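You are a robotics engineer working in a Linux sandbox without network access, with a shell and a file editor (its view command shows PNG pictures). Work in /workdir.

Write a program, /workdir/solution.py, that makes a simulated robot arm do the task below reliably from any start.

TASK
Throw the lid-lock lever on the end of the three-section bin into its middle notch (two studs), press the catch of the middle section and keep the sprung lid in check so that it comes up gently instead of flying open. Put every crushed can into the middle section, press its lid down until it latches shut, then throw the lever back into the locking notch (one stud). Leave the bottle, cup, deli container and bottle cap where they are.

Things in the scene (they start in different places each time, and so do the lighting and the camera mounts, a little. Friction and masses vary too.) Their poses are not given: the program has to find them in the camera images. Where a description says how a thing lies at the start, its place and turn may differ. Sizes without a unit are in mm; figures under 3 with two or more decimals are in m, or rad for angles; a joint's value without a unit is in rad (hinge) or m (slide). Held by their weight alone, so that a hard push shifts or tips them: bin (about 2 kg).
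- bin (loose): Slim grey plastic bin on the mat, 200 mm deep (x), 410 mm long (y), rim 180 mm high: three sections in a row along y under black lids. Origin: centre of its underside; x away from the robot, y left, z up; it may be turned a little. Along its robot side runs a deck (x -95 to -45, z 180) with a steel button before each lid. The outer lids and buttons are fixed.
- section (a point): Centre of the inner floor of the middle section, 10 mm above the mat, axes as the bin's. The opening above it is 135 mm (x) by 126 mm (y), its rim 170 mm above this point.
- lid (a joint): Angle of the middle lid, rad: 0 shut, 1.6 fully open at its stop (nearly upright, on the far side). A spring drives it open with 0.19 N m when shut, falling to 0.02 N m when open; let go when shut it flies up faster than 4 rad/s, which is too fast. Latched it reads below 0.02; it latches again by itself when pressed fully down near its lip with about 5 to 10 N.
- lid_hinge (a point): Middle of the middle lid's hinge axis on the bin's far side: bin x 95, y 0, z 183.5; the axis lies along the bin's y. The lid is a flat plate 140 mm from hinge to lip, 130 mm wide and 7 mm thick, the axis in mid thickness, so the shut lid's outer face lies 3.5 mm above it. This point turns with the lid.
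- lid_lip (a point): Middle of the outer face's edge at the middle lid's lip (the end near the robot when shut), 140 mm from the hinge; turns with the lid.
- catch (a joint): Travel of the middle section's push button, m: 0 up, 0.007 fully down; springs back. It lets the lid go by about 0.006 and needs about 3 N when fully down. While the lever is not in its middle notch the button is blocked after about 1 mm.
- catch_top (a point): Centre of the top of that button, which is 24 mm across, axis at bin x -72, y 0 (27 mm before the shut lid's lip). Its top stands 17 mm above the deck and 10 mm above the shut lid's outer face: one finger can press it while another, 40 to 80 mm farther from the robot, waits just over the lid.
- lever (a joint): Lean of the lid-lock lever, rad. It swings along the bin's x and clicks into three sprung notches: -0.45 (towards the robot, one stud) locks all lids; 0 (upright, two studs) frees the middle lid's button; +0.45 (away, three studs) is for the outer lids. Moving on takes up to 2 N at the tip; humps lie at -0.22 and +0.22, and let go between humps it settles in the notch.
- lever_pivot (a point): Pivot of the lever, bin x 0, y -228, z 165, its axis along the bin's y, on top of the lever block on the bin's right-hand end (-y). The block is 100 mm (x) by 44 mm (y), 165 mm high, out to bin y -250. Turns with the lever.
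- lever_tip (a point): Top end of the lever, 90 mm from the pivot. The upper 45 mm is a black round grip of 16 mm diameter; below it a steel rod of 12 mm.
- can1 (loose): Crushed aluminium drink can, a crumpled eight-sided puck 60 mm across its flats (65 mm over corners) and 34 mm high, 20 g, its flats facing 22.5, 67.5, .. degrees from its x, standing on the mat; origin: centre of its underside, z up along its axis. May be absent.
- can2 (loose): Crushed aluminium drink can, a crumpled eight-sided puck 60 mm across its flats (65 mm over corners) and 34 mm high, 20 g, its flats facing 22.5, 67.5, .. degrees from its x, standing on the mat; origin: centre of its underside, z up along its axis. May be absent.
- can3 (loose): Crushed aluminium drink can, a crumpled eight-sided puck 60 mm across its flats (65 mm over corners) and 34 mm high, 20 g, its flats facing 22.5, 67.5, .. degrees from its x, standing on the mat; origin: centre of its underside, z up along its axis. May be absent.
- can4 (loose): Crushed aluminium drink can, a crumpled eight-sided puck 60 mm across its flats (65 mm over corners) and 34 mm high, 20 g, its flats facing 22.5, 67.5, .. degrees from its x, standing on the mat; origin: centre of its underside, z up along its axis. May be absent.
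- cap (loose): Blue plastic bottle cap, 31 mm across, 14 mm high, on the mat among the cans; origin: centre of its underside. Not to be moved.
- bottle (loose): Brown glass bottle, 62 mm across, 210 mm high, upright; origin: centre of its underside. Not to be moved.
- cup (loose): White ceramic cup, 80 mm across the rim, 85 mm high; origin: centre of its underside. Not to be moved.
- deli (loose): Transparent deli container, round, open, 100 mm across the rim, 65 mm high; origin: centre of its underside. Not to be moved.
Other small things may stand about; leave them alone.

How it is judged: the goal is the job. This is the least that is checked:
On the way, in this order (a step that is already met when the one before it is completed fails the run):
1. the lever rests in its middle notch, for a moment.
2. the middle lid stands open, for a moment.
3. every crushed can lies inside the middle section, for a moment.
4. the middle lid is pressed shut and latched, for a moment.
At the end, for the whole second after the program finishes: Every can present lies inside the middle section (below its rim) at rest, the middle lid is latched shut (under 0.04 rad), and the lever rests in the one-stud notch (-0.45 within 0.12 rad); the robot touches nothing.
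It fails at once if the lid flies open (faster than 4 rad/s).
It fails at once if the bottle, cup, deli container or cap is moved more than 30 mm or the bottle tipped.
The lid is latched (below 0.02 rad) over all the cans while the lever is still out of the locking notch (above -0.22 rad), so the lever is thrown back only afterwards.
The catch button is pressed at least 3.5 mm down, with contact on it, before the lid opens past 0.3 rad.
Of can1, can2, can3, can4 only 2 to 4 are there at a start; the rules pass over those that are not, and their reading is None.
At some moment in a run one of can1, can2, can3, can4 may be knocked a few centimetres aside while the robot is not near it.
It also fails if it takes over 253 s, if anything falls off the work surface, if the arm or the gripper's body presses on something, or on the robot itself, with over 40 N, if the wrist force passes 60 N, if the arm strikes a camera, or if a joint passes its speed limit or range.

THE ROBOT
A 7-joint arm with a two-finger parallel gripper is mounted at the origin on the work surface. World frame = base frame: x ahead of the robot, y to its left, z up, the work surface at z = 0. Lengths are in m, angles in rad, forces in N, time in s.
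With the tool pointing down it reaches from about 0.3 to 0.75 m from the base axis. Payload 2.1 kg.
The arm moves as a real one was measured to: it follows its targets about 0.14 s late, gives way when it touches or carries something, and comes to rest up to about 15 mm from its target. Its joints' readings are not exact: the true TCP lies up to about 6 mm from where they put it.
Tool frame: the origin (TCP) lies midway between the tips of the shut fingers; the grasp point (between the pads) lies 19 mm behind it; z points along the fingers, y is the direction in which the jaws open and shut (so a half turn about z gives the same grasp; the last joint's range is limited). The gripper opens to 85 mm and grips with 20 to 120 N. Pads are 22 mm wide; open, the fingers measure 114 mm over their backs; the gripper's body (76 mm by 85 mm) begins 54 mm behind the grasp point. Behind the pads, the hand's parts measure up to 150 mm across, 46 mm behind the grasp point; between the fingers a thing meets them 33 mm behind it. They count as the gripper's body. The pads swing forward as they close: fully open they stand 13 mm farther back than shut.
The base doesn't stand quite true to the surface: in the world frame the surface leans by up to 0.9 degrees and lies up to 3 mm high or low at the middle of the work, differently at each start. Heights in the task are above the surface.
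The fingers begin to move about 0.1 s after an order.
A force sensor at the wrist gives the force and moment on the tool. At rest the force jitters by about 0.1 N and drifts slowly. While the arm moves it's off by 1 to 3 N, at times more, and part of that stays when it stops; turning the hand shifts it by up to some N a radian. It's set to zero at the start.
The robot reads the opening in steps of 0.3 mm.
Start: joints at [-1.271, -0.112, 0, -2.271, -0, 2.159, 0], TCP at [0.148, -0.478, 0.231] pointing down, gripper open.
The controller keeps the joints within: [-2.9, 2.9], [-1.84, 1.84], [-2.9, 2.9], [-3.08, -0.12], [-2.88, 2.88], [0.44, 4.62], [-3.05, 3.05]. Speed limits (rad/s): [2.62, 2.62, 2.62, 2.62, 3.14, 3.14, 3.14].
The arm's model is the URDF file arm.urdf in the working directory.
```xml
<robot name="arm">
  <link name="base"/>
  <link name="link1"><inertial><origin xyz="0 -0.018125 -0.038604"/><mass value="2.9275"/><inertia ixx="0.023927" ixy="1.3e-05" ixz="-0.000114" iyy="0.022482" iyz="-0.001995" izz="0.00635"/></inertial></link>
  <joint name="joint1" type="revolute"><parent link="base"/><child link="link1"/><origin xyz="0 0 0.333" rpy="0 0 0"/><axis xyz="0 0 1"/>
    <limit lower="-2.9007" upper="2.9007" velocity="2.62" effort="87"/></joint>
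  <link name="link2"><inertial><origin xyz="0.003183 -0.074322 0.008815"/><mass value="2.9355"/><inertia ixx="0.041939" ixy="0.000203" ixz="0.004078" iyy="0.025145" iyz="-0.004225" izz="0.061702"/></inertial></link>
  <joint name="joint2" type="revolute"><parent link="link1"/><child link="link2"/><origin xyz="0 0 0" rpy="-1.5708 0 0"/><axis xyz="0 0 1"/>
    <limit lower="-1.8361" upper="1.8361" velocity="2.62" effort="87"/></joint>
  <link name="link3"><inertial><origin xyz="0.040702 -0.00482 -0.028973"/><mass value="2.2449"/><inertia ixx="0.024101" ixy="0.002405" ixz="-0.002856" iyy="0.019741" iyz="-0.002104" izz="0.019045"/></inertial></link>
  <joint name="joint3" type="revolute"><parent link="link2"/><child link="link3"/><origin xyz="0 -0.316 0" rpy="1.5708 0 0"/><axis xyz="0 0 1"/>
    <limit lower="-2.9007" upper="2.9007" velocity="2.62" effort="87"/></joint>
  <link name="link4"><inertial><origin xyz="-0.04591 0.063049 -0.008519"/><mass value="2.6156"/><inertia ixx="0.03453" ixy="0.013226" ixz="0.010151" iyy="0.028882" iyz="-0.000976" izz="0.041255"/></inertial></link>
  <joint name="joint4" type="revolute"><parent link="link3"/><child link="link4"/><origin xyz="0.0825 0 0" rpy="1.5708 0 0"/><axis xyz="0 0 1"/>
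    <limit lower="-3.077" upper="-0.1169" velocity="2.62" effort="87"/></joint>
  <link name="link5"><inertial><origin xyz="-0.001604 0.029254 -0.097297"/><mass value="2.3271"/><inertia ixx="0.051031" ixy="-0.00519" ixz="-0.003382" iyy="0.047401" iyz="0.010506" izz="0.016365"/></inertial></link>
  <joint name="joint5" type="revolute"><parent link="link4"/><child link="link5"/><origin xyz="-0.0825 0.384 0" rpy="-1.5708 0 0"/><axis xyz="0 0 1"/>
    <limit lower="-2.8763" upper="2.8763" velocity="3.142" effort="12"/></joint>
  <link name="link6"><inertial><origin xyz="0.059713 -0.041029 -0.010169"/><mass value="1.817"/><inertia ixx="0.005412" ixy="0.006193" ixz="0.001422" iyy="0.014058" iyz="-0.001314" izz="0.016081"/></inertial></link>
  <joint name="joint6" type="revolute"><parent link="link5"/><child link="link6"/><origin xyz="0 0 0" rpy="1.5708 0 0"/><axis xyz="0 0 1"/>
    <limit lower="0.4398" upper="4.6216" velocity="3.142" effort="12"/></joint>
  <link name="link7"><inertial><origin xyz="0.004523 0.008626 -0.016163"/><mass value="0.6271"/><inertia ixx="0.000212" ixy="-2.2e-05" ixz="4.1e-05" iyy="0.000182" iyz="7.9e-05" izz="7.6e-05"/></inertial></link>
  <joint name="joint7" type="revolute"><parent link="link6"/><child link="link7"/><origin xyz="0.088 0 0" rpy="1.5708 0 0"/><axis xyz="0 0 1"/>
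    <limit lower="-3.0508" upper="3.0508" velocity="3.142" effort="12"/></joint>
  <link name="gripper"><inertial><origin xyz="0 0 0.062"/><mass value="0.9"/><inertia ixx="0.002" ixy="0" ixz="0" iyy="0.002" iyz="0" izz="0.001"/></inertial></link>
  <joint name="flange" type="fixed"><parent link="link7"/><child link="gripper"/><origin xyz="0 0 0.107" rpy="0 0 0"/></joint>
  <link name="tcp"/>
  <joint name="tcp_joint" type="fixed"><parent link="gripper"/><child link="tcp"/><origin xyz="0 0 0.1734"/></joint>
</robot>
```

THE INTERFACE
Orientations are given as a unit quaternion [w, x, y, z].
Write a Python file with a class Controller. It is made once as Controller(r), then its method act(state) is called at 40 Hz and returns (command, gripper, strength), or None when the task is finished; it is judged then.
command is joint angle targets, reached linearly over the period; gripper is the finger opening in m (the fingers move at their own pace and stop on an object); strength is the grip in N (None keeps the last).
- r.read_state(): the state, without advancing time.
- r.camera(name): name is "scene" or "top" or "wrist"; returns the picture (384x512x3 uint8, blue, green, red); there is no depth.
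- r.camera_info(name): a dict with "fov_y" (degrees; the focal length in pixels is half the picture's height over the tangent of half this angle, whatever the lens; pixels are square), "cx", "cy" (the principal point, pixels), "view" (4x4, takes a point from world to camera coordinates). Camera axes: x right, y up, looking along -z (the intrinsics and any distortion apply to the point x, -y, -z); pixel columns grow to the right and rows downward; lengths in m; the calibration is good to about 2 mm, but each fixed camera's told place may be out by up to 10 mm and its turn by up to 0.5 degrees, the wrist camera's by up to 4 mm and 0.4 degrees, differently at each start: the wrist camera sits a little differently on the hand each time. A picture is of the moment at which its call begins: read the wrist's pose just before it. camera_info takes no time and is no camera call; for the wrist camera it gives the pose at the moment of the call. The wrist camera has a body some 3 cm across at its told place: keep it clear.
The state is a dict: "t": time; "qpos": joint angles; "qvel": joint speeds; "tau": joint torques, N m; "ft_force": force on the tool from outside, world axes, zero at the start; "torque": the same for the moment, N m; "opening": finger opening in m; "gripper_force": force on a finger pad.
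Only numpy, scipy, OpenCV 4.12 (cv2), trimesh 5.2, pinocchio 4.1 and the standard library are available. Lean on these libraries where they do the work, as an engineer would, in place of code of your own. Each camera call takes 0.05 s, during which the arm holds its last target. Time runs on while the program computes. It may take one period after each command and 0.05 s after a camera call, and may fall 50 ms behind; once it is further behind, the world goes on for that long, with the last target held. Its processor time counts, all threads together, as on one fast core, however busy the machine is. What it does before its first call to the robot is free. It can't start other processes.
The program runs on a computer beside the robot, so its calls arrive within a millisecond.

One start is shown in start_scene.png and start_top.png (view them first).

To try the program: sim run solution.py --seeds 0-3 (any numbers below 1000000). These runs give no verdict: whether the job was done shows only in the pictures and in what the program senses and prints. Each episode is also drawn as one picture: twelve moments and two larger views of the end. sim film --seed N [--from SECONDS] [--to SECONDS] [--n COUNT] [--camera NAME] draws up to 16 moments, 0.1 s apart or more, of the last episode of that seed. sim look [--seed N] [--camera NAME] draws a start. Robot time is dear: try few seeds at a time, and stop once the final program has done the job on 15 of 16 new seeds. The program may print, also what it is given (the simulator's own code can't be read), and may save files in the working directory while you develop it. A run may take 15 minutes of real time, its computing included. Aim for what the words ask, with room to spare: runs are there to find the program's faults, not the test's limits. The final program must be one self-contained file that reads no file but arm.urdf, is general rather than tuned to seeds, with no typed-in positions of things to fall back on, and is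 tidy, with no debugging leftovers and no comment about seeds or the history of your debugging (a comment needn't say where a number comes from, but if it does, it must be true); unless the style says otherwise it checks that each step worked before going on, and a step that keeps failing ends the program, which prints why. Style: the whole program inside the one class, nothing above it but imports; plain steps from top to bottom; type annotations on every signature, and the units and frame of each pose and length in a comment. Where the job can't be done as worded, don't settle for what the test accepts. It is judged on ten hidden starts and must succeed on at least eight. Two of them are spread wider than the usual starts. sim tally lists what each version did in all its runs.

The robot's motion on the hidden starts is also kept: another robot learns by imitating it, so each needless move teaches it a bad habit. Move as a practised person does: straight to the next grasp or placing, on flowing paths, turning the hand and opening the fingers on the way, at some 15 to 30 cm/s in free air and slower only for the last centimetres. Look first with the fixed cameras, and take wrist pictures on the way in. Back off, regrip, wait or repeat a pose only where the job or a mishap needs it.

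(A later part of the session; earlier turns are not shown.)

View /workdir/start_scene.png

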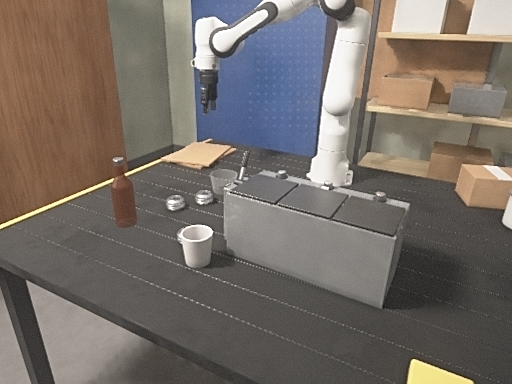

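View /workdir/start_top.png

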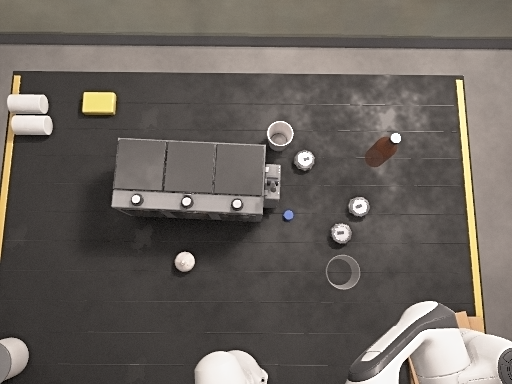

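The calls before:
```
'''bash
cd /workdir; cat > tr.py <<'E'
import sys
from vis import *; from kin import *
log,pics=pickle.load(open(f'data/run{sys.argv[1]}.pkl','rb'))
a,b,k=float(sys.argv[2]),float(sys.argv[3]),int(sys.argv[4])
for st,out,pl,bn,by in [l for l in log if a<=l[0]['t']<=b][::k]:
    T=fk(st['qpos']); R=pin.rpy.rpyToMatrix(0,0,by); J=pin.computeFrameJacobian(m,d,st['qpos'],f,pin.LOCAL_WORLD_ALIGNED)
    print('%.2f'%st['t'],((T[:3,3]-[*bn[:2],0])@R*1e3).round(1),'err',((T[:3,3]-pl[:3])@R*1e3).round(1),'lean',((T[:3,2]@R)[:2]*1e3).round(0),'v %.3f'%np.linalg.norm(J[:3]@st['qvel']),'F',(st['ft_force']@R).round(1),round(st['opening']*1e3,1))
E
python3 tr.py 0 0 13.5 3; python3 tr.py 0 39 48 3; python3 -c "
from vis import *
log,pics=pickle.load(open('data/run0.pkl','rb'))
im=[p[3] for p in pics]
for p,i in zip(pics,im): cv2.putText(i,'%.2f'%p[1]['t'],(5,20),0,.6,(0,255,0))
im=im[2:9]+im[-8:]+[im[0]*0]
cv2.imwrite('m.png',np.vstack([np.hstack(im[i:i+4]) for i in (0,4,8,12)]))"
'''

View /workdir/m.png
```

```text
0.00 [-494.9 -648.8  231.5] err [0. 0. 0.] lean [ 0. -0.] v 0.003 F [0. 0. 0.] 85.5
0.47 [-494.9 -648.8  231.5] err [-0. -0. -0.] lean [ 0. -0.] v 0.002 F [-0.1  0.1  0.1] 85.5
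0.54 [-494.6 -648.6  231.5] err [-0.1 -0.2 -0.1] lean [ 0. -0.] v 0.017 F [-0.8 -0.3 -0.1] 79.8
0.62 [-492.  -646.8  231.1] err [-0.2 -0.8 -1.1] lean [-0.  1.] v 0.076 F [-1.5 -0.7 -0.4] 70.7
0.69 [-485.6 -641.6  231.1] err [-0.3 -1.6 -2.5] lean [-1.  2.] v 0.154 F [-2.1 -0.6 -0.3] 70.1
0.77 [-474.7 -632.5  232.3] err [-0.5 -2.5 -3.6] lean [-1.  3.] v 0.227 F [-2.8 -1.3  0.9] 70.1
0.84 [-460.3 -620.1  234.8] err [-0.3 -2.9 -4.1] lean [-1.  4.] v 0.279 F [-0.7 -1.1 -0.3] 70.1
0.92 [-444.3 -605.8  238.4] err [ 0.3 -2.6 -3.8] lean [-1.  4.] v 0.296 F [-0.4 -0.6 -1.4] 70.1
0.99 [-428.2 -591.   242.6] err [ 1.1 -1.7 -2.9] lean [-1.  3.] v 0.298 F [-0.1  0.4 -0.6] 70.1
1.07 [-412.5 -576.   247. ] err [ 1.4 -0.6 -1.7] lean [-1.  2.] v 0.291 F [-0.1  1.6  0. ] 70.1
1.14 [-397.4 -561.2  251.4] err [ 1.2  0.2 -0.5] lean [-0.  1.] v 0.286 F [0.4 0.7 0.2] 70.1
1.22 [-382.6 -546.7  255.6] err [0.6 0.8 0.4] lean [ 0. -1.] v 0.280 F [ 1.   0.5 -0.8] 70.1
1.29 [-368.  -532.5  259.4] err [-0.2  1.   0.9] lean [ 1. -2.] v 0.275 F [-1.  -0.4 -0.1] 70.1
1.37 [-353.4 -518.7  262.8] err [-0.9  1.   1. ] lean [ 1. -2.] v 0.271 F [-0.2  2.  -0.8] 70.1
1.44 [-338.5 -505.   265.8] err [-1.4  0.7  0.8] lean [ 2. -2.] v 0.272 F [-0.1 -1.2 -0.2] 70.1
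1.52 [-323.5 -491.2  268.4] err [-1.8  0.5  0.1] lean [ 2. -2.] v 0.274 F [ 0.5  1.  -0.3] 70.1
1.59 [-308.3 -477.4  270.9] err [-1.9  0.4 -0.6] lean [ 1. -1.] v 0.277 F [0.  0.5 0.2] 70.1
1.67 [-293.1 -463.3  274.1] err [-2.1  0.6 -0.7] lean [ 1. -1.] v 0.282 F [ 0.8 -0.8  0. ] 70.1
1.74 [-277.8 -449.2  277.8] err [-2.1  0.8 -0.3] lean [ 2. -1.] v 0.284 F [0.3 0.4 0.2] 70.1
1.82 [-262.3 -435.1  281.6] err [-2.   0.8  0.3] lean [ 2. -2.] v 0.284 F [-0.2  0.3 -0.9] 70.1
1.89 [-246.7 -421.3  285.4] err [-1.8  0.8  0.8] lean [ 3. -2.] v 0.281 F [1.3 0.  0.4] 70.1
1.97 [-231.  -407.5  288.8] err [-1.5  0.6  1. ] lean [ 3. -2.] v 0.280 F [ 1.  -1.  -0.2] 70.1
2.04 [-215.3 -393.8  292. ] err [-1.1  0.3  0.9] lean [ 2. -1.] v 0.280 F [ 1.1  0.1 -0.2] 70.1
2.12 [-199.6 -380.2  295. ] err [-0.7  0.1  0.6] lean [ 2. -1.] v 0.284 F [-0.5 -0.3  1. ] 70.1
2.19 [-183.8 -366.5  297.8] err [-0.3 -0.2  0.2] lean [ 1. -0.] v 0.281 F [-0.6  0.1 -0.4] 70.1
2.27 [-168.1 -352.7  300.6] err [ 0.  -0.3 -0.3] lean [ 0. -0.] v 0.281 F [0.2 0.5 0.8] 70.1
2.34 [-152.4 -338.8  303.5] err [ 0.3 -0.4 -0.6] lean [-1.  0.] v 0.282 F [ 0.8  0.7 -0.1] 70.1
2.42 [-136.8 -324.9  306.6] err [ 0.5 -0.4 -0.8] lean [-1.  0.] v 0.281 F [ 0.6  0.1 -0.2] 70.1
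2.49 [-121.4 -310.9  309.9] err [ 0.6 -0.4 -0.8] lean [-1.  0.] v 0.281 F [-0.8  0.  -0.6] 70.1
2.57 [-106.  -296.9  313.2] err [ 0.7 -0.3 -0.7] lean [-1.  0.] v 0.281 F [ 0.3 -0.5  0.5] 70.1
2.64 [ -90.7 -282.9  316.7] err [ 0.6 -0.2 -0.5] lean [-1.  0.] v 0.281 F [ 0.2 -0.1 -0.4] 70.1
2.72 [ -75.5 -268.8  320.3] err [ 0.4 -0.1 -0.2] lean [-0.  0.] v 0.279 F [ 0.9  1.5 -1.2] 70.1
2.79 [ -60.4 -255.   323.7] err [ 0.3 -0.1  0.1] lean [ 0. -0.] v 0.269 F [ 1.2  0.6 -1. ] 70.1
2.87 [ -47.  -242.6  326.8] err [0.4 0.3 0.3] lean [-0.  0.] v 0.222 F [1.2 0.1 0.5] 70.1
2.94 [ -36.9 -233.2  328.8] err [1.  1.1 0.5] lean [-1.  0.] v 0.149 F [2.3 1.5 0.8] 70.1
3.02 [ -26.2 -226.6  326.7] err [1.8 2.  0.9] lean [-3.  0.] v 0.097 F [ 0.9 -0.4  2.8] 70.1
3.14 [ -23.8 -224.5  311.7] err [2.5 2.5 2.6] lean [-7.  1.] v 0.152 F [ 0.8 -0.1  0.9] 70.1
3.22 [ -23.3 -224.9  299.5] err [3.3 2.2 2.4] lean [-3.  0.] v 0.172 F [ 0.6 -1.   1. ] 70.1
3.29 [ -24.9 -225.2  286.2] err [3.  2.1 1.1] lean [-2.  0.] v 0.184 F [ 0.7 -0.2  0. ] 70.1
3.37 [ -27.6 -225.6  272.6] err [ 2.3  2.2 -0.5] lean [-1. -0.] v 0.184 F [ 0.1 -1.  -0.1] 70.1
3.44 [ -30.  -225.8  259.5] err [ 0.9  2.2 -1.6] lean [-1. -0.] v 0.172 F [ 0.  -0.1  0.5] 70.1
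3.52 [ -31.5 -225.9  247.3] err [-0.5  2.1 -1.8] lean [-1. -0.] v 0.157 F [ 0.8  0.4 -0.9] 70.1
3.59 [ -32.4 -226.   235.9] err [-1.4  2.  -1.2] lean [-0. -0.] v 0.146 F [-0.   0.3 -0.3] 70.1
3.67 [ -32.6 -226.2  226.6] err [-1.6  1.8 -0.5] lean [ 1. -1.] v 0.097 F [ 0.1 -0.2 -1.7] 70.1
3.74 [ -32.2 -226.4  222.2] err [-1.4  1.6 -0.3] lean [ 3. -1.] v 0.032 F [-0.5 -0.4 -1.1] 70.1
3.82 [ -29.3 -226.7  221.6] err [-2.   1.3 -0.4] lean [ 4. -1.] v 0.061 F [ 0.3  0.  -0.1] 70.1
3.89 [ -24.1 -227.3  221.9] err [-2.7  0.7 -0.1] lean [ 4. -1.] v 0.076 F [ 0.3 -0.  -0.6] 70.1
3.97 [ -18.  -228.   222.4] err [-2.6 -0.   0.4] lean [ 3. -1.] v 0.087 F [ 0.  -0.1 -0.3] 70.1
4.04 [ -11.4 -228.8  222.7] err [-2.  -0.8  0.7] lean [ 2. -1.] v 0.089 F [ 0.3 -0.1  0.6] 70.1
4.12 [  -8.7 -229.   222.8] err [-5.3 -1.   0.8] lean [-11.   0.] v 0.017 F [-5.7  0.8  3.7] 70.1
4.19 [  -5.7 -228.9  224.2] err [-8.3 -0.9  2.2] lean [-19.   1.] v 0.065 F [-5.5  0.7  5. ] 70.1
4.27 [  -0.1 -228.8  226.7] err [-8.7 -0.8  4.7] lean [-17.   1.] v 0.105 F [-3.9  0.2  4.6] 70.1
4.34 [   8.3 -229.   228.7] err [-6.3 -1.   6.7] lean [-8.  1.] v 0.118 F [-2.  -0.1  1.9] 70.1
4.42 [  16.3 -229.4  228.2] err [-3.4 -1.4  6.2] lean [-2.  0.] v 0.091 F [0.2 0.4 1. ] 70.1
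4.49 [  21.3 -229.8  225.4] err [ 0.3 -1.8  3.4] lean [0. 0.] v 0.070 F [0.9 0.4 0.1] 70.1
4.57 [  24.1 -229.8  221.5] err [ 3.2 -1.9 -0.5] lean [ 4. -0.] v 0.056 F [ 1.1 -0.5 -0.9] 67.7
4.64 [  23.4 -227.6  218.8] err [ 3.2 -2.4 -3.2] lean [2. 0.] v 0.059 F [-4.  -3.2  4.1] 56.9
4.72 [  20.9 -221.7  217.9] err [ 3.  -4.5 -4.1] lean [-1.  0.] v 0.119 F [-0.8 -3.3  0.3] 50.1
4.79 [  19.  -210.1  217.2] err [ 4.8 -6.1 -4.8] lean [2. 0.] v 0.200 F [ 0.1 -2.  -0.5] 50.1
4.87 [  16.7 -193.6  216.6] err [ 6.9 -5.4 -5.4] lean [5. 0.] v 0.241 F [ 1.1 -1.2  0.3] 50.1
4.94 [  13.1 -175.1  216.3] err [ 7.7 -2.8 -5.7] lean [6. 0.] v 0.261 F [ 1.7 -0.2  0.8] 50.1
5.02 [   8.2 -156.2  216.7] err [ 7.2  0.3 -5.3] lean [6. 0.] v 0.260 F [ 1.3 -0.9 -0.4] 50.1
5.09 [   2.4 -137.9  217.8] err [ 5.9  2.6 -4.2] lean [4. 1.] v 0.250 F [-0.   0.4 -1.3] 50.1
5.17 [  -3.8 -120.9  219.3] err [ 4.2  3.7 -2.7] lean [3. 1.] v 0.235 F [-0.4 -1.6 -1.4] 50.1
5.24 [ -10.  -105.2  221. ] err [ 2.4  3.6 -1. ] lean [2. 1.] v 0.218 F [ 0.7 -1.1  0.5] 50.1
5.32 [-16.  -90.4 222.3] err [0.9 2.5 0.3] lean [2. 1.] v 0.209 F [ 0.7 -0.3 -1. ] 50.1
5.39 [-21.6 -76.  223.3] err [-0.2  1.   1.3] lean [2. 1.] v 0.204 F [-0.2  0.6 -0.6] 50.1
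5.47 [-26.8 -61.5 223.6] err [-0.9 -0.4  1.6] lean [1. 0.] v 0.207 F [-0.3 -0.4  0.2] 50.1
5.59 [-31.3 -37.1 223.3] err [-1.3 -2.3  1.3] lean [0. 0.] v 0.193 F [-0.8  1.6  0.6] 50.1
5.67 [-35.3 -23.3 222.8] err [-1.  -3.8  0.8] lean [-1.  0.] v 0.188 F [1.2 0.2 0.8] 50.1
5.74 [-39.  -10.8 222.4] err [-0.9 -3.1  0.4] lean [-2. -0.] v 0.151 F [0.8 0.4 0.9] 50.1
5.82 [-41.8  -2.2 221.9] err [-0.9 -0.6 -0.1] lean [-2. -0.] v 0.086 F [0.4 0.8 0.3] 50.1
5.89 [-43.5   1.9 221.2] err [-0.9  1.9 -0.5] lean [-1. -0.] v 0.040 F [-0.1  0.1  1.2] 50.1
5.97 [-44.2   2.7 218.3] err [-1.2  2.7 -0.1] lean [-1.  0.] v 0.059 F [0.9 0.1 1.6] 50.1
6.04 [-44.5   2.5 213.3] err [-1.5  2.5  0.9] lean [1. 0.] v 0.070 F [ 0.9 -0.3  0.4] 50.1
6.12 [-44.6   2.4 208.1] err [-1.6  2.4  1.6] lean [2. 1.] v 0.065 F [ 0.2  0.2 -0.4] 50.1
6.19 [-44.6   2.4 204.8] err [-1.6  2.4  1.7] lean [4. 1.] v 0.025 F [ 0.3 -0.3 -0.7] 50.1
6.27 [-44.7   2.1 203.1] err [-1.7  2.1  1.5] lean [3. 1.] v 0.026 F [-0.  -0.5  0.4] 50.1
6.34 [-44.6   1.7 201. ] err [-1.6  1.7  1.6] lean [2. 1.] v 0.032 F [ 0.2 -0.2  0.3] 50.1
6.42 [-44.5   1.5 198.7] err [-1.5  1.5  1.6] lean [1. 0.] v 0.025 F [-0.7  0.8  1.1] 50.1
6.49 [-44.5   1.5 196.9] err [-1.5  1.5  2. ] lean [0. 0.] v 0.023 F [-0.9  0.8  1.6] 50.1
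6.57 [-44.4   1.5 195.1] err [-1.4  1.5  2.4] lean [-0. -0.] v 0.029 F [-0.8  0.1  1.1] 50.1
6.64 [-44.4   1.5 193.6] err [-1.4  1.5  3.2] lean [-1. -0.] v 0.015 F [-1.5  0.5  4.5] 50.1
6.72 [-44.3   1.5 193.5] err [-1.3  1.5  0.2] lean [-0. -0.] v 0.010 F [-2.4  0.3  5.5] 50.1
6.79 [-44.4   1.5 194.6] err [-1.1  1.5  1.2] lean [1. 0.] v 0.026 F [-1.   0.2  3.2] 50.1
6.87 [-43.8   1.6 198.8] err [0.8 1.6 2.6] lean [7. 2.] v 0.091 F [-1.  -0.2  1.1] 50.1
6.94 [-43.    1.6 207. ] err [0.6 1.6 1.9] lean [10.  3.] v 0.122 F [ 0.9 -0.6  1.3] 50.1
7.02 [-41.1   1.6 215.9] err [0.6 1.6 1.2] lean [14.  4.] v 0.120 F [ 0.8 -0.6  1.2] 50.1
7.09 [-38.5   1.6 224.2] err [0.3 1.6 0.3] lean [16.  4.] v 0.116 F [ 0.4 -0.3  1.2] 50.1
7.17 [-35.3   1.6 232.3] err [ 0.   1.6 -0.8] lean [19.  5.] v 0.117 F [0.7 0.3 2. ] 50.1
7.24 [-31.4   1.5 240.3] err [-0.4  1.5 -1.5] lean [24.  6.] v 0.124 F [0.7 0.2 0. ] 50.1
7.32 [-26.6   1.5 248.6] err [-0.6  1.5 -1.6] lean [33.  5.] v 0.135 F [1.6 0.4 0.3] 50.1
7.39 [-21.    1.3 257. ] err [-0.7  1.3 -1.1] lean [46.  5.] v 0.134 F [0.7 0.5 1.7] 50.1
7.47 [-14.9   1.  265.1] err [-1.   1.  -0.3] lean [60.  4.] v 0.135 F [0.5 0.7 0.4] 50.1
7.54 [ -8.1   0.7 272.5] err [-1.1  0.7  0.2] lean [75.  3.] v 0.132 F [1.2 0.9 0.1] 50.1
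7.62 [ -1.    0.3 278.9] err [-1.5  0.3  0.4] lean [91.  2.] v 0.122 F [ 0.6  0.2 -0.1] 50.1
7.69 [  6.6  -0.1 284.4] err [-1.9 -0.1  0.4] lean [107.   1.] v 0.127 F [0.2 0.6 0.7] 50.1
7.77 [ 15.   -0.3 289.1] err [-1.9 -0.3  0.2] lean [126.  -0.] v 0.130 F [0.2 0.5 0.5] 50.1
7.84 [ 24.1  -0.4 293. ] err [-1.7 -0.4 -0. ] lean [147.  -0.] v 0.130 F [1.  0.4 0.6] 50.1
7.92 [ 33.5  -0.4 296.1] err [-1.4 -0.4 -0.3] lean [170.  -0.] v 0.133 F [0.4 1.8 1.3] 50.1
7.99 [ 43.2  -0.5 298.4] err [-1.1 -0.5 -0.5] lean [195.  -1.] v 0.133 F [-0.6 -0.5  0.2] 50.1
8.07 [ 53.1  -0.7 300. ] err [-0.8 -0.7 -0.7] lean [221.  -0.] v 0.134 F [0.1 1.  0.4] 50.1
8.14 [ 63.1  -0.8 300.9] err [-0.5 -0.8 -0.8] lean [249.  -0.] v 0.134 F [-0.3 -0.4  0.6] 50.1
8.22 [ 72.9  -1.  301.1] err [-0.3 -1.  -0.7] lean [277.   0.] v 0.121 F [-0.4  0.5  0.4] 50.1
8.29 [ 80.1  -0.9 301.9] err [ 0.8 -0.9 -0.2] lean [294.   1.] v 0.049 F [ 2.1 -0.  -1.2] 50.1
8.37 [ 82.4  -0.7 306. ] err [ 1.3 -0.6 -0.8] lean [297.   1.] v 0.094 F [-0.4 -0.9 -1.6] 50.1
8.44 [ 84.1  -0.7 315.4] err [ 1.5 -0.6 -1.9] lean [298.  -0.] v 0.157 F [-0.5 -0.6 -1. ] 50.1
8.62 [ 88.1  -1.4 345.2] err [ 1.  -1.  -3.1] lean [299.  -4.] v 0.126 F [ 0.6 -1.2  0.7] 50.1
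8.69 [ 87.8  -2.1 352.5] err [-0.2 -1.5 -2.3] lean [294.  -7.] v 0.075 F [0.6 0.  1.2] 52.5
8.77 [ 87.3  -4.1 356.1] err [-0.2 -1.4 -0.1] lean [291.  -9.] v 0.056 F [1.2 1.1 0.5] 63.0
8.84 [ 86.8 -10.4 357.1] err [ 1.5 -1.   1.6] lean [290. -12.] v 0.128 F [0.3 1.8 0.1] 73.4
8.92 [ 84.6 -22.4 356.4] err [ 3.4 -0.6  2.3] lean [285. -14.] v 0.196 F [0.1 1.7 1.5] 83.0
8.99 [ 80.  -39.1 354.2] err [ 4.6 -0.1  1.9] lean [275. -14.] v 0.260 F [ 0.1 -0.2  1.8] 83.9
9.07 [ 73.7 -58.8 351.2] err [ 4.8 -0.1  1. ] lean [261. -12.] v 0.292 F [-0.5 -0.3  0.5] 83.9
9.14 [ 66.4 -79.3 348. ] err [ 4.2 -0.9 -0.1] lean [247.  -9.] v 0.294 F [ 1.  -0.   1.1] 83.9
9.22 [ 58.7 -99.9 345.2] err [ 3.1 -1.6 -0.8] lean [233.  -6.] v 0.293 F [-0.6 -1.3 -1.1] 83.9
9.29 [  50.8 -120.1  343. ] err [ 1.8 -2.  -0.9] lean [220.  -4.] v 0.285 F [ 0.4 -0.2 -0.8] 83.9
9.37 [  42.9 -139.7  341.1] err [ 0.5 -1.8 -0.6] lean [207.  -2.] v 0.278 F [-0.3  0.1  0.2] 83.9
9.44 [  35.3 -158.8  339.5] err [-0.5 -1.1 -0.1] lean [195.  -1.] v 0.273 F [-0.6  0.8  1.8] 83.9
9.52 [  27.9 -177.8  337.9] err [-1.3 -0.2  0.4] lean [183.  -1.] v 0.270 F [-1.3  0.7 -0.4] 83.9
9.59 [  20.9 -196.7  336.1] err [-1.7  0.6  0.7] lean [172.  -0.] v 0.270 F [ 1.2 -0.4  1.1] 83.9
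9.67 [  14.2 -215.9  334.1] err [-1.8  1.3  0.8] lean [160.   0.] v 0.274 F [-0.2 -0.5  1.2] 83.9
9.74 [   7.8 -235.3  331.9] err [-1.6  1.7  0.7] lean [147.   0.] v 0.275 F [-0.8  0.1  0. ] 83.9
9.82 [   1.5 -255.1  329.6] err [-1.3  1.7  0.6] lean [135.  -0.] v 0.279 F [-0.4  0.3 -1.1] 83.9
9.89 [  -5.3 -275.   327.8] err [-1.5  1.6  0.9] lean [123.  -0.] v 0.282 F [-2.1  0.4 -0.4] 83.9
9.97 [ -12.4 -295.   325.8] err [-1.9  1.4  1. ] lean [111.  -1.] v 0.289 F [-3.1  1.2 -1.3] 83.9
10.04 [ -19.4 -315.   323.7] err [-2.3  1.3  1. ] lean [99. -1.] v 0.282 F [-1.1  1.3 -0.6] 83.9
10.12 [ -26.1 -334.7  321.5] err [-2.4  1.4  0.9] lean [86. -1.] v 0.277 F [-0.1 -0.2 -1.2] 83.9
10.19 [ -32.3 -354.2  319.2] err [-2.   1.7  0.8] lean [74.  1.] v 0.275 F [-1.8  1.8  0.5] 83.9
10.27 [ -38.3 -373.6  316.9] err [-1.4  2.1  0.6] lean [62.  3.] v 0.273 F [-2.8 -0.  -0.6] 83.9
10.34 [ -44.1 -392.8  314. ] err [-0.6  2.7  0.3] lean [50.  6.] v 0.269 F [-1.7 -0.7 -0.2] 83.9
10.42 [ -49.9 -412.   308.5] err [0.3 3.3 0.5] lean [39. 10.] v 0.287 F [-1.8  0.5  2.3] 83.9
10.49 [ -55.6 -430.7  297.9] err [1.  4.  1.1] lean [27. 14.] v 0.310 F [-0.9 -2.2  2.1] 83.9
10.57 [ -60.9 -447.5  281.7] err [1.2 3.5 1.7] lean [16. 17.] v 0.326 F [-2.1 -2.3  1.5] 83.9
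10.64 [ -64.4 -460.6  261.7] err [1.4 1.6 2.3] lean [ 9. 15.] v 0.318 F [-1.6 -4.1  0.7] 83.9
10.72 [ -66.  -468.3  239.9] err [ 1.6 -0.5  2. ] lean [ 5. 13.] v 0.302 F [-1.8 -2.5  1.9] 83.9
10.79 [ -66.5 -470.9  217.8] err [ 1.7 -1.7  1.1] lean [ 4. 10.] v 0.295 F [-4.1 -2.9  0.6] 83.9
10.92 [ -67.4 -470.5  182.4] err [ 0.7 -1.3  0.7] lean [ 2. 10.] v 0.258 F [-0.9 -1.1  0.3] 83.9
10.99 [ -67.5 -470.5  162.4] err [ 0.5 -1.3  1.7] lean [4. 7.] v 0.273 F [-2.4 -0.8  0.2] 83.9
11.07 [ -66.5 -470.1  141.4] err [-0.3 -1.2  1.7] lean [5. 5.] v 0.285 F [-1.7 -0.8 -0.4] 83.9
11.14 [ -63.4 -468.7  120.1] err [-1.  -0.6  1.4] lean [4. 3.] v 0.286 F [-3.4 -0.3  0.3] 83.9
11.27 [ -59.3 -466.3   86.3] err [0.  1.2 2.4] lean [1. 2.] v 0.260 F [-1.6 -0.1  0.9] 83.9
11.34 [ -58.3 -466.3   67.4] err [1.  1.2 2.5] lean [3. 1.] v 0.239 F [-1.9 -0.2 -1. ] 83.9
11.42 [ -58.2 -466.3   50.8] err [1.2 0.9 1. ] lean [3. 0.] v 0.206 F [-1.9 -1.7 -1.6] 83.9
11.49 [ -58.6 -466.2   36.4] err [ 0.9  0.8 -0.6] lean [3. 1.] v 0.174 F [-1.9  0.2 -2.6] 83.9
11.57 [ -59.2 -465.8   25.5] err [ 0.5  1.  -2.6] lean [2. 1.] v 0.117 F [-2.1 -0.1 -0.8] 83.9
11.64 [ -59.9 -465.5   17.9] err [-0.2  1.4 -3.8] lean [1. 1.] v 0.089 F [-1.9 -0.9  1.1] 83.9
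11.72 [ -60.4 -465.2   12.4] err [-0.8  1.7 -3.8] lean [-0.  2.] v 0.055 F [-2.  -0.8 -0.9] 83.9
11.79 [ -60.5 -465.1   10.8] err [-0.9  1.7 -3.6] lean [-0.  2.] v 0.007 F [-1.9 -0.3 -1. ] 78.4
11.87 [ -60.3 -465.3   11. ] err [-0.6  1.6 -3.3] lean [0. 2.] v 0.004 F [-2.  -0.7  0.5] 68.2
11.94 [ -60.1 -465.6   11.4] err [-0.5  1.3 -2.9] lean [1. 1.] v 0.033 F [-1.8 -0.2 -0.2] 59.4
12.02 [ -59.6 -466.    12.3] err [ 0.1  0.9 -2. ] lean [2. 0.] v 0.009 F [-1.7 -0.5 -0.2] 59.4
12.09 [ -59.6 -466.2   12.4] err [ 0.1  0.7 -1.9] lean [2. 0.] v 0.001 F [-1.6 -0.3 -0.2] 59.4
12.17 [ -59.6 -466.3   12.4] err [ 0.   0.5 -1.9] lean [ 2. -0.] v 0.003 F [-1.9 -0.4 -0.3] 59.4
12.24 [ -59.6 -466.6   12.9] err [-0.   0.3 -2. ] lean [ 2. -0.] v 0.018 F [-1.7 -0.2 -1.3] 59.4
12.32 [ -59.8 -466.7   16.4] err [-0.1  0.2 -2. ] lean [ 1. -0.] v 0.082 F [-1.7 -0.1 -2.1] 59.4
12.39 [ -59.5 -467.    25.6] err [ 0.2 -0.2 -1.9] lean [1. 0.] v 0.163 F [-2.4  0.3 -2.6] 59.4
12.47 [ -59.  -467.4   40.7] err [ 0.7 -0.6 -1.8] lean [ 1. -0.] v 0.239 F [-2.4  1.1 -1.1] 59.4
12.54 [ -58.9 -467.6   60.3] err [ 0.7 -0.7 -1.6] lean [ 1. -0.] v 0.284 F [-1.7  0.8 -0.3] 59.4
12.62 [ -59.  -467.6   82. ] err [ 0.7 -0.7 -0.9] lean [0. 0.] v 0.296 F [-2.3  0.3  0.7] 59.4
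12.69 [ -58.9 -467.6  104.1] err [ 0.8 -0.8  0.2] lean [-0.  0.] v 0.292 F [-2.4 -1.  -0.3] 59.4
12.77 [ -58.9 -467.6  125.9] err [ 0.8 -0.8  1. ] lean [-0.  0.] v 0.287 F [-2.7 -0.6  0.2] 59.4
12.84 [ -59.1 -467.5  147.3] err [ 0.6 -0.7  1.3] lean [0. 0.] v 0.281 F [-2.8 -0.1  0.2] 59.4
12.92 [ -59.4 -467.4  168.2] err [ 0.2 -0.5  1.2] lean [ 0. -0.] v 0.274 F [-1.8 -0.9 -0.8] 59.4
12.99 [ -59.8 -467.2  188.7] err [-0.1 -0.3  0.8] lean [0. 0.] v 0.274 F [-2.  -1.6 -0.1] 59.4
13.07 [ -60.1 -466.9  209. ] err [-0.5 -0.2  0.1] lean [-0.  0.] v 0.272 F [-1.2 -0.2 -0.3] 59.4
13.14 [ -60.  -464.9  229.5] err [-0.7 -0.4 -0.4] lean [-1.  0.] v 0.278 F [-1.8 -2.9 -0. ] 59.4
13.22 [ -58.7 -458.3  250.1] err [-0.5 -0.8 -0.8] lean [-1.  0.] v 0.305 F [-2.6 -2.4  0.6] 59.4
13.29 [ -56.3 -445.8  270.3] err [-0.2 -1.2 -1. ] lean [-1.  1.] v 0.333 F [-1.7 -2.  -0.6] 59.4
13.37 [ -53.1 -427.9  287.7] err [ 0.1 -1.3 -0.5] lean [-2.  1.] v 0.339 F [-1.6 -0.9  0.3] 59.4
13.44 [ -49.6 -406.9  299.8] err [ 0.3 -0.9  0.3] lean [-2.  1.] v 0.317 F [-2.4  0.5  2.3] 59.4
39.02 [ 14.9  -0.  170.3] err [-0.1 -0.  -1.1] lean [ 2. -1.] v 0.004 F [-2.1 -0.7  0.4] 74.0
39.09 [ 15.2  -0.3 171.2] err [ 0.2 -0.3 -1.4] lean [ 2. -1.] v 0.026 F [-2.1 -0.3 -1. ] 74.0
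39.17 [ 15.6  -0.5 176. ] err [ 0.6 -0.5 -1.8] lean [ 2. -1.] v 0.103 F [-2.9 -0.1 -2. ] 74.0
39.24 [ 16.   -0.5 186.7] err [ 1.  -0.5 -2.2] lean [ 2. -1.] v 0.183 F [-3.1 -0.  -2. ] 74.0
39.32 [ 16.2  -0.4 203.2] err [ 1.2 -0.4 -2.4] lean [ 2. -1.] v 0.252 F [-2.5 -0.8 -1.6] 74.0
39.39 [ 16.2  -0.4 223.7] err [ 1.2 -0.4 -2.3] lean [ 1. -1.] v 0.287 F [-2.4 -1.1  0.4] 74.0
39.47 [ 15.9  -0.4 245.4] err [ 0.9 -0.4 -1.5] lean [ 0. -1.] v 0.293 F [-3.8  0.1  0.3] 74.0
39.65 [ 15.6  -0.2 287.8] err [ 0.6 -0.2 -4.2] lean [5. 0.] v 0.158 F [-1.5 -0.3 -0.6] 74.0
39.73 [ 14.   -0.4 300.9] err [-1.  -0.4 -4.7] lean [-2. -1.] v 0.192 F [-1.5 -1.2 -0.2] 68.2
39.80 [ 13.9  -0.3 316.5] err [-1.1 -0.3 -2.7] lean [-4. -2.] v 0.224 F [-3.7 -1.3 -1.5] 57.5
39.88 [ 14.2  -0.2 333.3] err [-0.8 -0.2 -0. ] lean [-3. -1.] v 0.220 F [-1.6 -1.4  0.1] 46.2
39.95 [ 15.1  -0.1 348.6] err [-1.1 -0.1  2.4] lean [ 1. -0.] v 0.181 F [-2.5 -0.5  1.2] 34.6
40.02 [ 19.    0.3 358.9] err [-2.5  0.3  4.9] lean [13.  3.] v 0.126 F [-2.8  0.1  1.6] 23.4
40.10 [ 28.5   1.1 363. ] err [-4.1  1.1  6.7] lean [39. 10.] v 0.173 F [-3.9 -1.   1.3] 11.8
40.17 [ 44.6   1.3 363.1] err [-4.7  1.3  6.8] lean [82. 15.] v 0.252 F [-2.5 -0.1  1. ] 4.1
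40.25 [ 65.2   0.6 361.7] err [-4.4  0.6  5.4] lean [137.  16.] v 0.291 F [-3.7 -0.4  1.6] 4.1
40.33 [ 86.8  -0.1 359.7] err [-3.3 -0.1  3.3] lean [192.  14.] v 0.278 F [-1.4 -0.1 -0.8] 4.1
40.40 [105.6  -0.4 357.4] err [-1.7 -0.4  1.1] lean [240.  11.] v 0.223 F [-2.  -0.6 -0. ] 4.1
40.48 [119.   -0.1 354.6] err [-0.  -0.1 -1.1] lean [272.   9.] v 0.145 F [-0.5 -1.3  0.1] 4.1
40.55 [126.1   0.5 348.7] err [ 1.2  0.5 -2.1] lean [288.   7.] v 0.123 F [-0.8 -0.6  1.3] 4.1
40.62 [128.7   0.8 338.4] err [ 2.3  0.8 -1.8] lean [292.   5.] v 0.165 F [-1.5 -0.7  0.2] 4.1
40.70 [129.1   1.  325. ] err [ 2.7  1.  -0.9] lean [292.   4.] v 0.185 F [-1.6 -2.2  0. ] 4.1
40.77 [128.9   1.1 312.5] err [ 2.4  1.1 -0.4] lean [293.   4.] v 0.145 F [-2.  -1.1 -1.6] 4.1
40.85 [128.3   1.2 304.3] err [ 1.9  1.2 -0.6] lean [294.   4.] v 0.073 F [-2.4 -0.8 -1.6] 4.1
40.92 [126.6   1.  301.6] err [ 2.1  1.  -1.2] lean [294.   4.] v 0.046 F [-0.8 -0.8 -1.8] 4.1
41.00 [120.6   0.6 302.7] err [ 3.3  0.6 -1.5] lean [292.   3.] v 0.116 F [-1.4 -1.1 -0.9] 4.1
41.08 [110.9  -0.  303.5] err [ 5.1 -0.  -2. ] lean [280.   0.] v 0.154 F [-2.  -1.1 -0.1] 4.1
41.15 [ 97.9  -1.8 302.8] err [ 4.1 -1.8 -2.9] lean [247.  -9.] v 0.183 F [-2.6 -0.4  0. ] 4.1
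41.23 [ 84.6  -2.8 302.5] err [ 2.8 -2.8 -2.2] lean [212. -16.] v 0.171 F [-1.6 -0.8  0.1] 4.1
41.30 [ 72.1  -2.7 301.8] err [ 2.  -2.7 -0.6] lean [181. -17.] v 0.165 F [-0.4 -0.8 -0.5] 4.1
41.38 [ 60.1  -2.2 300. ] err [ 1.4 -2.2  1.1] lean [154. -15.] v 0.159 F [-1.8 -1.2  0.3] 4.1
41.45 [ 48.6  -1.7 296.7] err [ 1.1 -1.7  2.3] lean [129. -12.] v 0.159 F [-0.3 -2.  -0.9] 4.1
41.52 [ 37.8  -1.2 291.6] err [ 0.8 -1.2  2.9] lean [106.  -9.] v 0.161 F [-1.4 -1.8  0.5] 4.1
41.60 [ 27.7  -0.9 284.9] err [ 0.7 -0.9  2.9] lean [86. -7.] v 0.164 F [-0.8 -1.4  0.4] 4.1
41.67 [ 18.   -0.8 276.8] err [ 0.2 -0.8  2.5] lean [66. -5.] v 0.168 F [-1.5 -1.8  0.2] 4.1
41.75 [  9.4  -0.6 267.8] err [ 0.  -0.6  2. ] lean [49. -4.] v 0.165 F [-0.6 -0.5  0.7] 4.1
41.83 [  1.9  -0.4 258. ] err [ 0.1 -0.4  1.5] lean [36. -2.] v 0.165 F [-2.3 -1.8  0.3] 4.1
41.90 [ -4.6  -0.3 247.7] err [ 0.2 -0.3  1.2] lean [25. -2.] v 0.161 F [-1.1 -2.   1.5] 4.1
41.98 [-10.1  -0.1 237. ] err [ 0.4 -0.1  1.1] lean [16. -1.] v 0.163 F [-0.3 -1.6  0.1] 4.1
42.05 [-14.9   0.1 226.2] err [0.1 0.1 1.4] lean [10. -0.] v 0.157 F [ 0.  -1.   0.9] 4.1
42.12 [-18.8   0.2 216. ] err [-0.3  0.2  2.3] lean [7. 0.] v 0.134 F [-1.  -1.5  0.4] 4.1
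42.20 [-20.9   0.1 208.6] err [-0.7  0.1  2.8] lean [6. 1.] v 0.068 F [-0.7  0.1 -0.2] 4.1
42.27 [-21.5   0.  205.9] err [-0.8  0.   2.7] lean [7. 1.] v 0.014 F [-0.9 -0.6  1.7] 4.1
42.35 [-21.6   0.1 204.8] err [-1.   0.1  3.5] lean [7. 1.] v 0.018 F [-0.9 -0.6  2.3] 4.1
42.42 [-21.7   0.1 203.4] err [-1.1  0.1  4.2] lean [5. 1.] v 0.022 F [-1.6 -0.5  3. ] 4.1
42.50 [-21.9   0.1 201.5] err [-1.2  0.1  4.6] lean [3. 1.] v 0.027 F [-2.2 -0.9  3.3] 4.1
42.58 [-22.    0.1 199.2] err [-1.3  0.1  4.5] lean [1. 1.] v 0.033 F [-2.5 -0.6  3.8] 4.1
42.65 [-22.2   0.1 196.2] err [-1.5  0.1  3.8] lean [-0.  1.] v 0.050 F [-1.6 -1.   1.8] 4.1
42.73 [-22.3   0.1 192. ] err [-1.6  0.1  1.9] lean [-2.  1.] v 0.054 F [-2.9 -0.6  4.8] 4.1
42.80 [-22.3   0.2 189.4] err [-1.6  0.2  1.5] lean [-3.  0.] v 0.019 F [-3.8 -0.7  7.4] 4.1
42.88 [-22.3   0.2 188.9] err [-1.6  0.2  3.3] lean [-3.  0.] v 0.002 F [-4.7 -0.9  8.8] 4.1
42.95 [-22.3   0.2 188.8] err [-1.6  0.2  5.4] lean [-2.  0.] v 0.003 F [-4.8 -0.7  8.9] 4.1
43.02 [-22.3   0.2 188.2] err [-1.6  0.2  7. ] lean [-1.  0.] v 0.011 F [-5.1 -1.   9.5] 4.1
43.10 [-22.2   0.2 187.1] err [-1.6  0.2  8.2] lean [0. 1.] v 0.018 F [-5.3 -1.2 10.8] 4.1
43.17 [-22.2   0.2 185.9] err [-1.5  0.2  9.3] lean [3. 1.] v 0.016 F [-5.4 -0.9 12.2] 4.1
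43.25 [-22.2   0.2 184.7] err [-1.5  0.2 -0.4] lean [5. 2.] v 0.017 F [-6.3 -1.2 13.8] 4.1
43.33 [-22.2   0.2 186.5] err [-1.5  0.2  1.4] lean [5. 2.] v 0.061 F [-4.7 -1.   9.6] 4.1
43.40 [-22.3   0.2 193.4] err [-1.6  0.2  5.7] lean [6. 2.] v 0.109 F [-1.7 -1.   1. ] 4.1
43.48 [-22.7   0.  200.8] err [-2.   0.   6.2] lean [5. 2.] v 0.082 F [-1.8 -0.8  1.3] 4.1
43.55 [-23.5  -0.2 205.7] err [-2.8 -0.2  3.6] lean [1. 1.] v 0.051 F [-2.4 -0.6 -0. ] 4.1
43.67 [-23.4  -0.2 210.8] err [-2.8 -0.2 -2.6] lean [-4. -1.] v 0.031 F [-1.7 -1.   0.8] 4.1
43.75 [-23.5  -0.2 211.7] err [-2.8 -0.2 -3.3] lean [-6. -1.] v 0.005 F [-2.9 -0.7  0.2] 4.1
43.83 [-23.1  -1.3 211.7] err [-2.8 -0.  -3.4] lean [-6. -1.] v 0.036 F [-2.2  0.4  0.5] 6.1
43.90 [-21.7  -6.3 211.8] err [-2.8  0.8 -3.8] lean [-5. -2.] v 0.107 F [-2.7  1.   0.4] 6.1
43.98 [-18.4 -16.5 212.6] err [-2.3  2.  -4. ] lean [-4. -2.] v 0.184 F [-2.1  0.4  0.9] 6.1
44.05 [-13.6 -31.6 214.7] err [-1.5  2.9 -3.3] lean [-2. -1.] v 0.236 F [-2.6 -1.2  0.1] 6.1
44.12 [ -8.5 -49.2 217.6] err [-0.8  2.7 -1.8] lean [-0. -1.] v 0.256 F [-2.   0.2  0.7] 6.1
44.20 [ -3.6 -67.7 220.8] err [-0.1  1.6 -0.1] lean [ 1. -1.] v 0.262 F [-1.3 -0.6  1. ] 6.1
44.27 [  1.2 -86.4 223.5] err [0.3 0.3 1.1] lean [ 2. -1.] v 0.259 F [-1.  -0.3 -0.3] 6.1
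44.35 [   5.7 -104.9  225.6] err [ 0.5 -0.8  1.8] lean [ 2. -1.] v 0.250 F [-3.4 -0.7 -1. ] 6.1
44.42 [  10.  -123.   227.1] err [ 0.4 -1.4  1.8] lean [ 2. -1.] v 0.244 F [-2.8  0.6  0. ] 6.1
44.50 [  14.1 -140.5  228.1] err [ 0.3 -1.6  1.3] lean [ 2. -1.] v 0.239 F [-1.5 -0.3  0. ] 6.1
44.58 [  18.3 -157.7  229. ] err [ 0.1 -1.3  0.7] lean [ 1. -1.] v 0.230 F [-1.7 -0.5 -0.2] 6.1
44.65 [  22.4 -174.6  229.8] err [-0.1 -0.8  0. ] lean [ 0. -1.] v 0.230 F [-1.3 -2.3  0.4] 6.1
44.73 [  26.7 -191.4  230.7] err [-0.2 -0.2 -0.5] lean [-0. -1.] v 0.231 F [-1.7 -1.3 -1.3] 6.1
44.80 [  30.8 -207.3  231.9] err [-0.1  0.2 -0.7] lean [-1. -1.] v 0.204 F [-1.9 -1.6 -0.4] 6.1
44.88 [  34.  -219.7  233. ] err [ 0.1  0.1 -0.6] lean [-1. -0.] v 0.137 F [-1.8 -2.2 -0.1] 6.1
44.95 [  36.  -226.9  233.8] err [ 0.5 -0.7 -0.4] lean [-1.  1.] v 0.065 F [-1.4 -1.8 -0.5] 6.1
45.08 [  36.9 -229.6  234.2] err [ 0.9 -1.6 -0.1] lean [-1.  1.] v 0.008 F [-1.6 -0.9  0.8] 6.1
45.15 [  36.4 -229.3  234.1] err [ 1.3 -1.3 -0.2] lean [-2.  1.] v 0.025 F [-1.7 -1.   0.1] 6.1
45.23 [  32.8 -228.9  233.9] err [ 2.4 -0.9 -0.4] lean [-3.  1.] v 0.065 F [-1.7 -1.4  0.5] 6.1
45.30 [  27.6 -228.4  233.6] err [ 3.2 -0.4 -0.7] lean [-3.  1.] v 0.077 F [-2.3 -0.4 -0.4] 6.1
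45.38 [  21.6 -227.8  233.2] err [ 3.2  0.2 -1.2] lean [-2.  1.] v 0.051 F [ 1.3 -1.4 -1.1] 6.1
45.45 [  18.6 -227.8  233.7] err [ 6.2  0.2 -0.7] lean [ 9. -0.] v 0.050 F [ 1.4 -2.  -1.5] 6.1
45.52 [  13.9 -227.9  233.9] err [ 7.5  0.1 -0.4] lean [14. -1.] v 0.081 F [ 1.1 -1.8 -0.4] 6.1
45.60 [   6.7 -227.9  233.9] err [ 6.3  0.1 -0.5] lean [11. -0.] v 0.110 F [ 0.2 -1.3 -1.4] 6.1
45.67 [  -1.9 -227.7  233.4] err [ 3.5  0.3 -0.9] lean [4. 0.] v 0.110 F [-2.2 -1.1 -0.3] 6.1
45.75 [  -8.2 -227.2  233.1] err [-0.3  0.8 -1.2] lean [-1.  1.] v 0.056 F [-3.2 -0.1 -0.3] 6.1
45.83 [  -9.8 -227.1  234.2] err [-2.   0.9 -0.7] lean [-1.  1.] v 0.029 F [-1.9 -0.7 -0.3] 6.1
45.90 [  -9.  -227.2  237.9] err [-3.1  0.8 -1. ] lean [-2.  1.] v 0.079 F [-2.6 -1.3 -1.6] 6.1
45.98 [  -6.6 -227.4  246.7] err [-4.9  0.6 -1.6] lean [-3.  1.] v 0.166 F [-2.5 -1.  -2. ] 6.1
46.05 [  -1.9 -227.9  260.7] err [-6.4  0.1 -1.3] lean [-3.  1.] v 0.220 F [-2.2 -1.9 -1.3] 6.1
46.12 [   4.1 -228.6  276.5] err [-6.9 -0.6 -0.1] lean [-3.  1.] v 0.220 F [-2.9 -1.1  0.8] 6.1
46.20 [  10.  -229.2  289.9] err [-6.4 -1.2  1.7] lean [-4.  1.] v 0.164 F [-1.4 -1.6  1.4] 6.1
46.27 [  14.4 -229.5  298. ] err [-4.8 -1.5  3.4] lean [-4.  1.] v 0.082 F [-1.  -1.4  1.6] 6.1
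```

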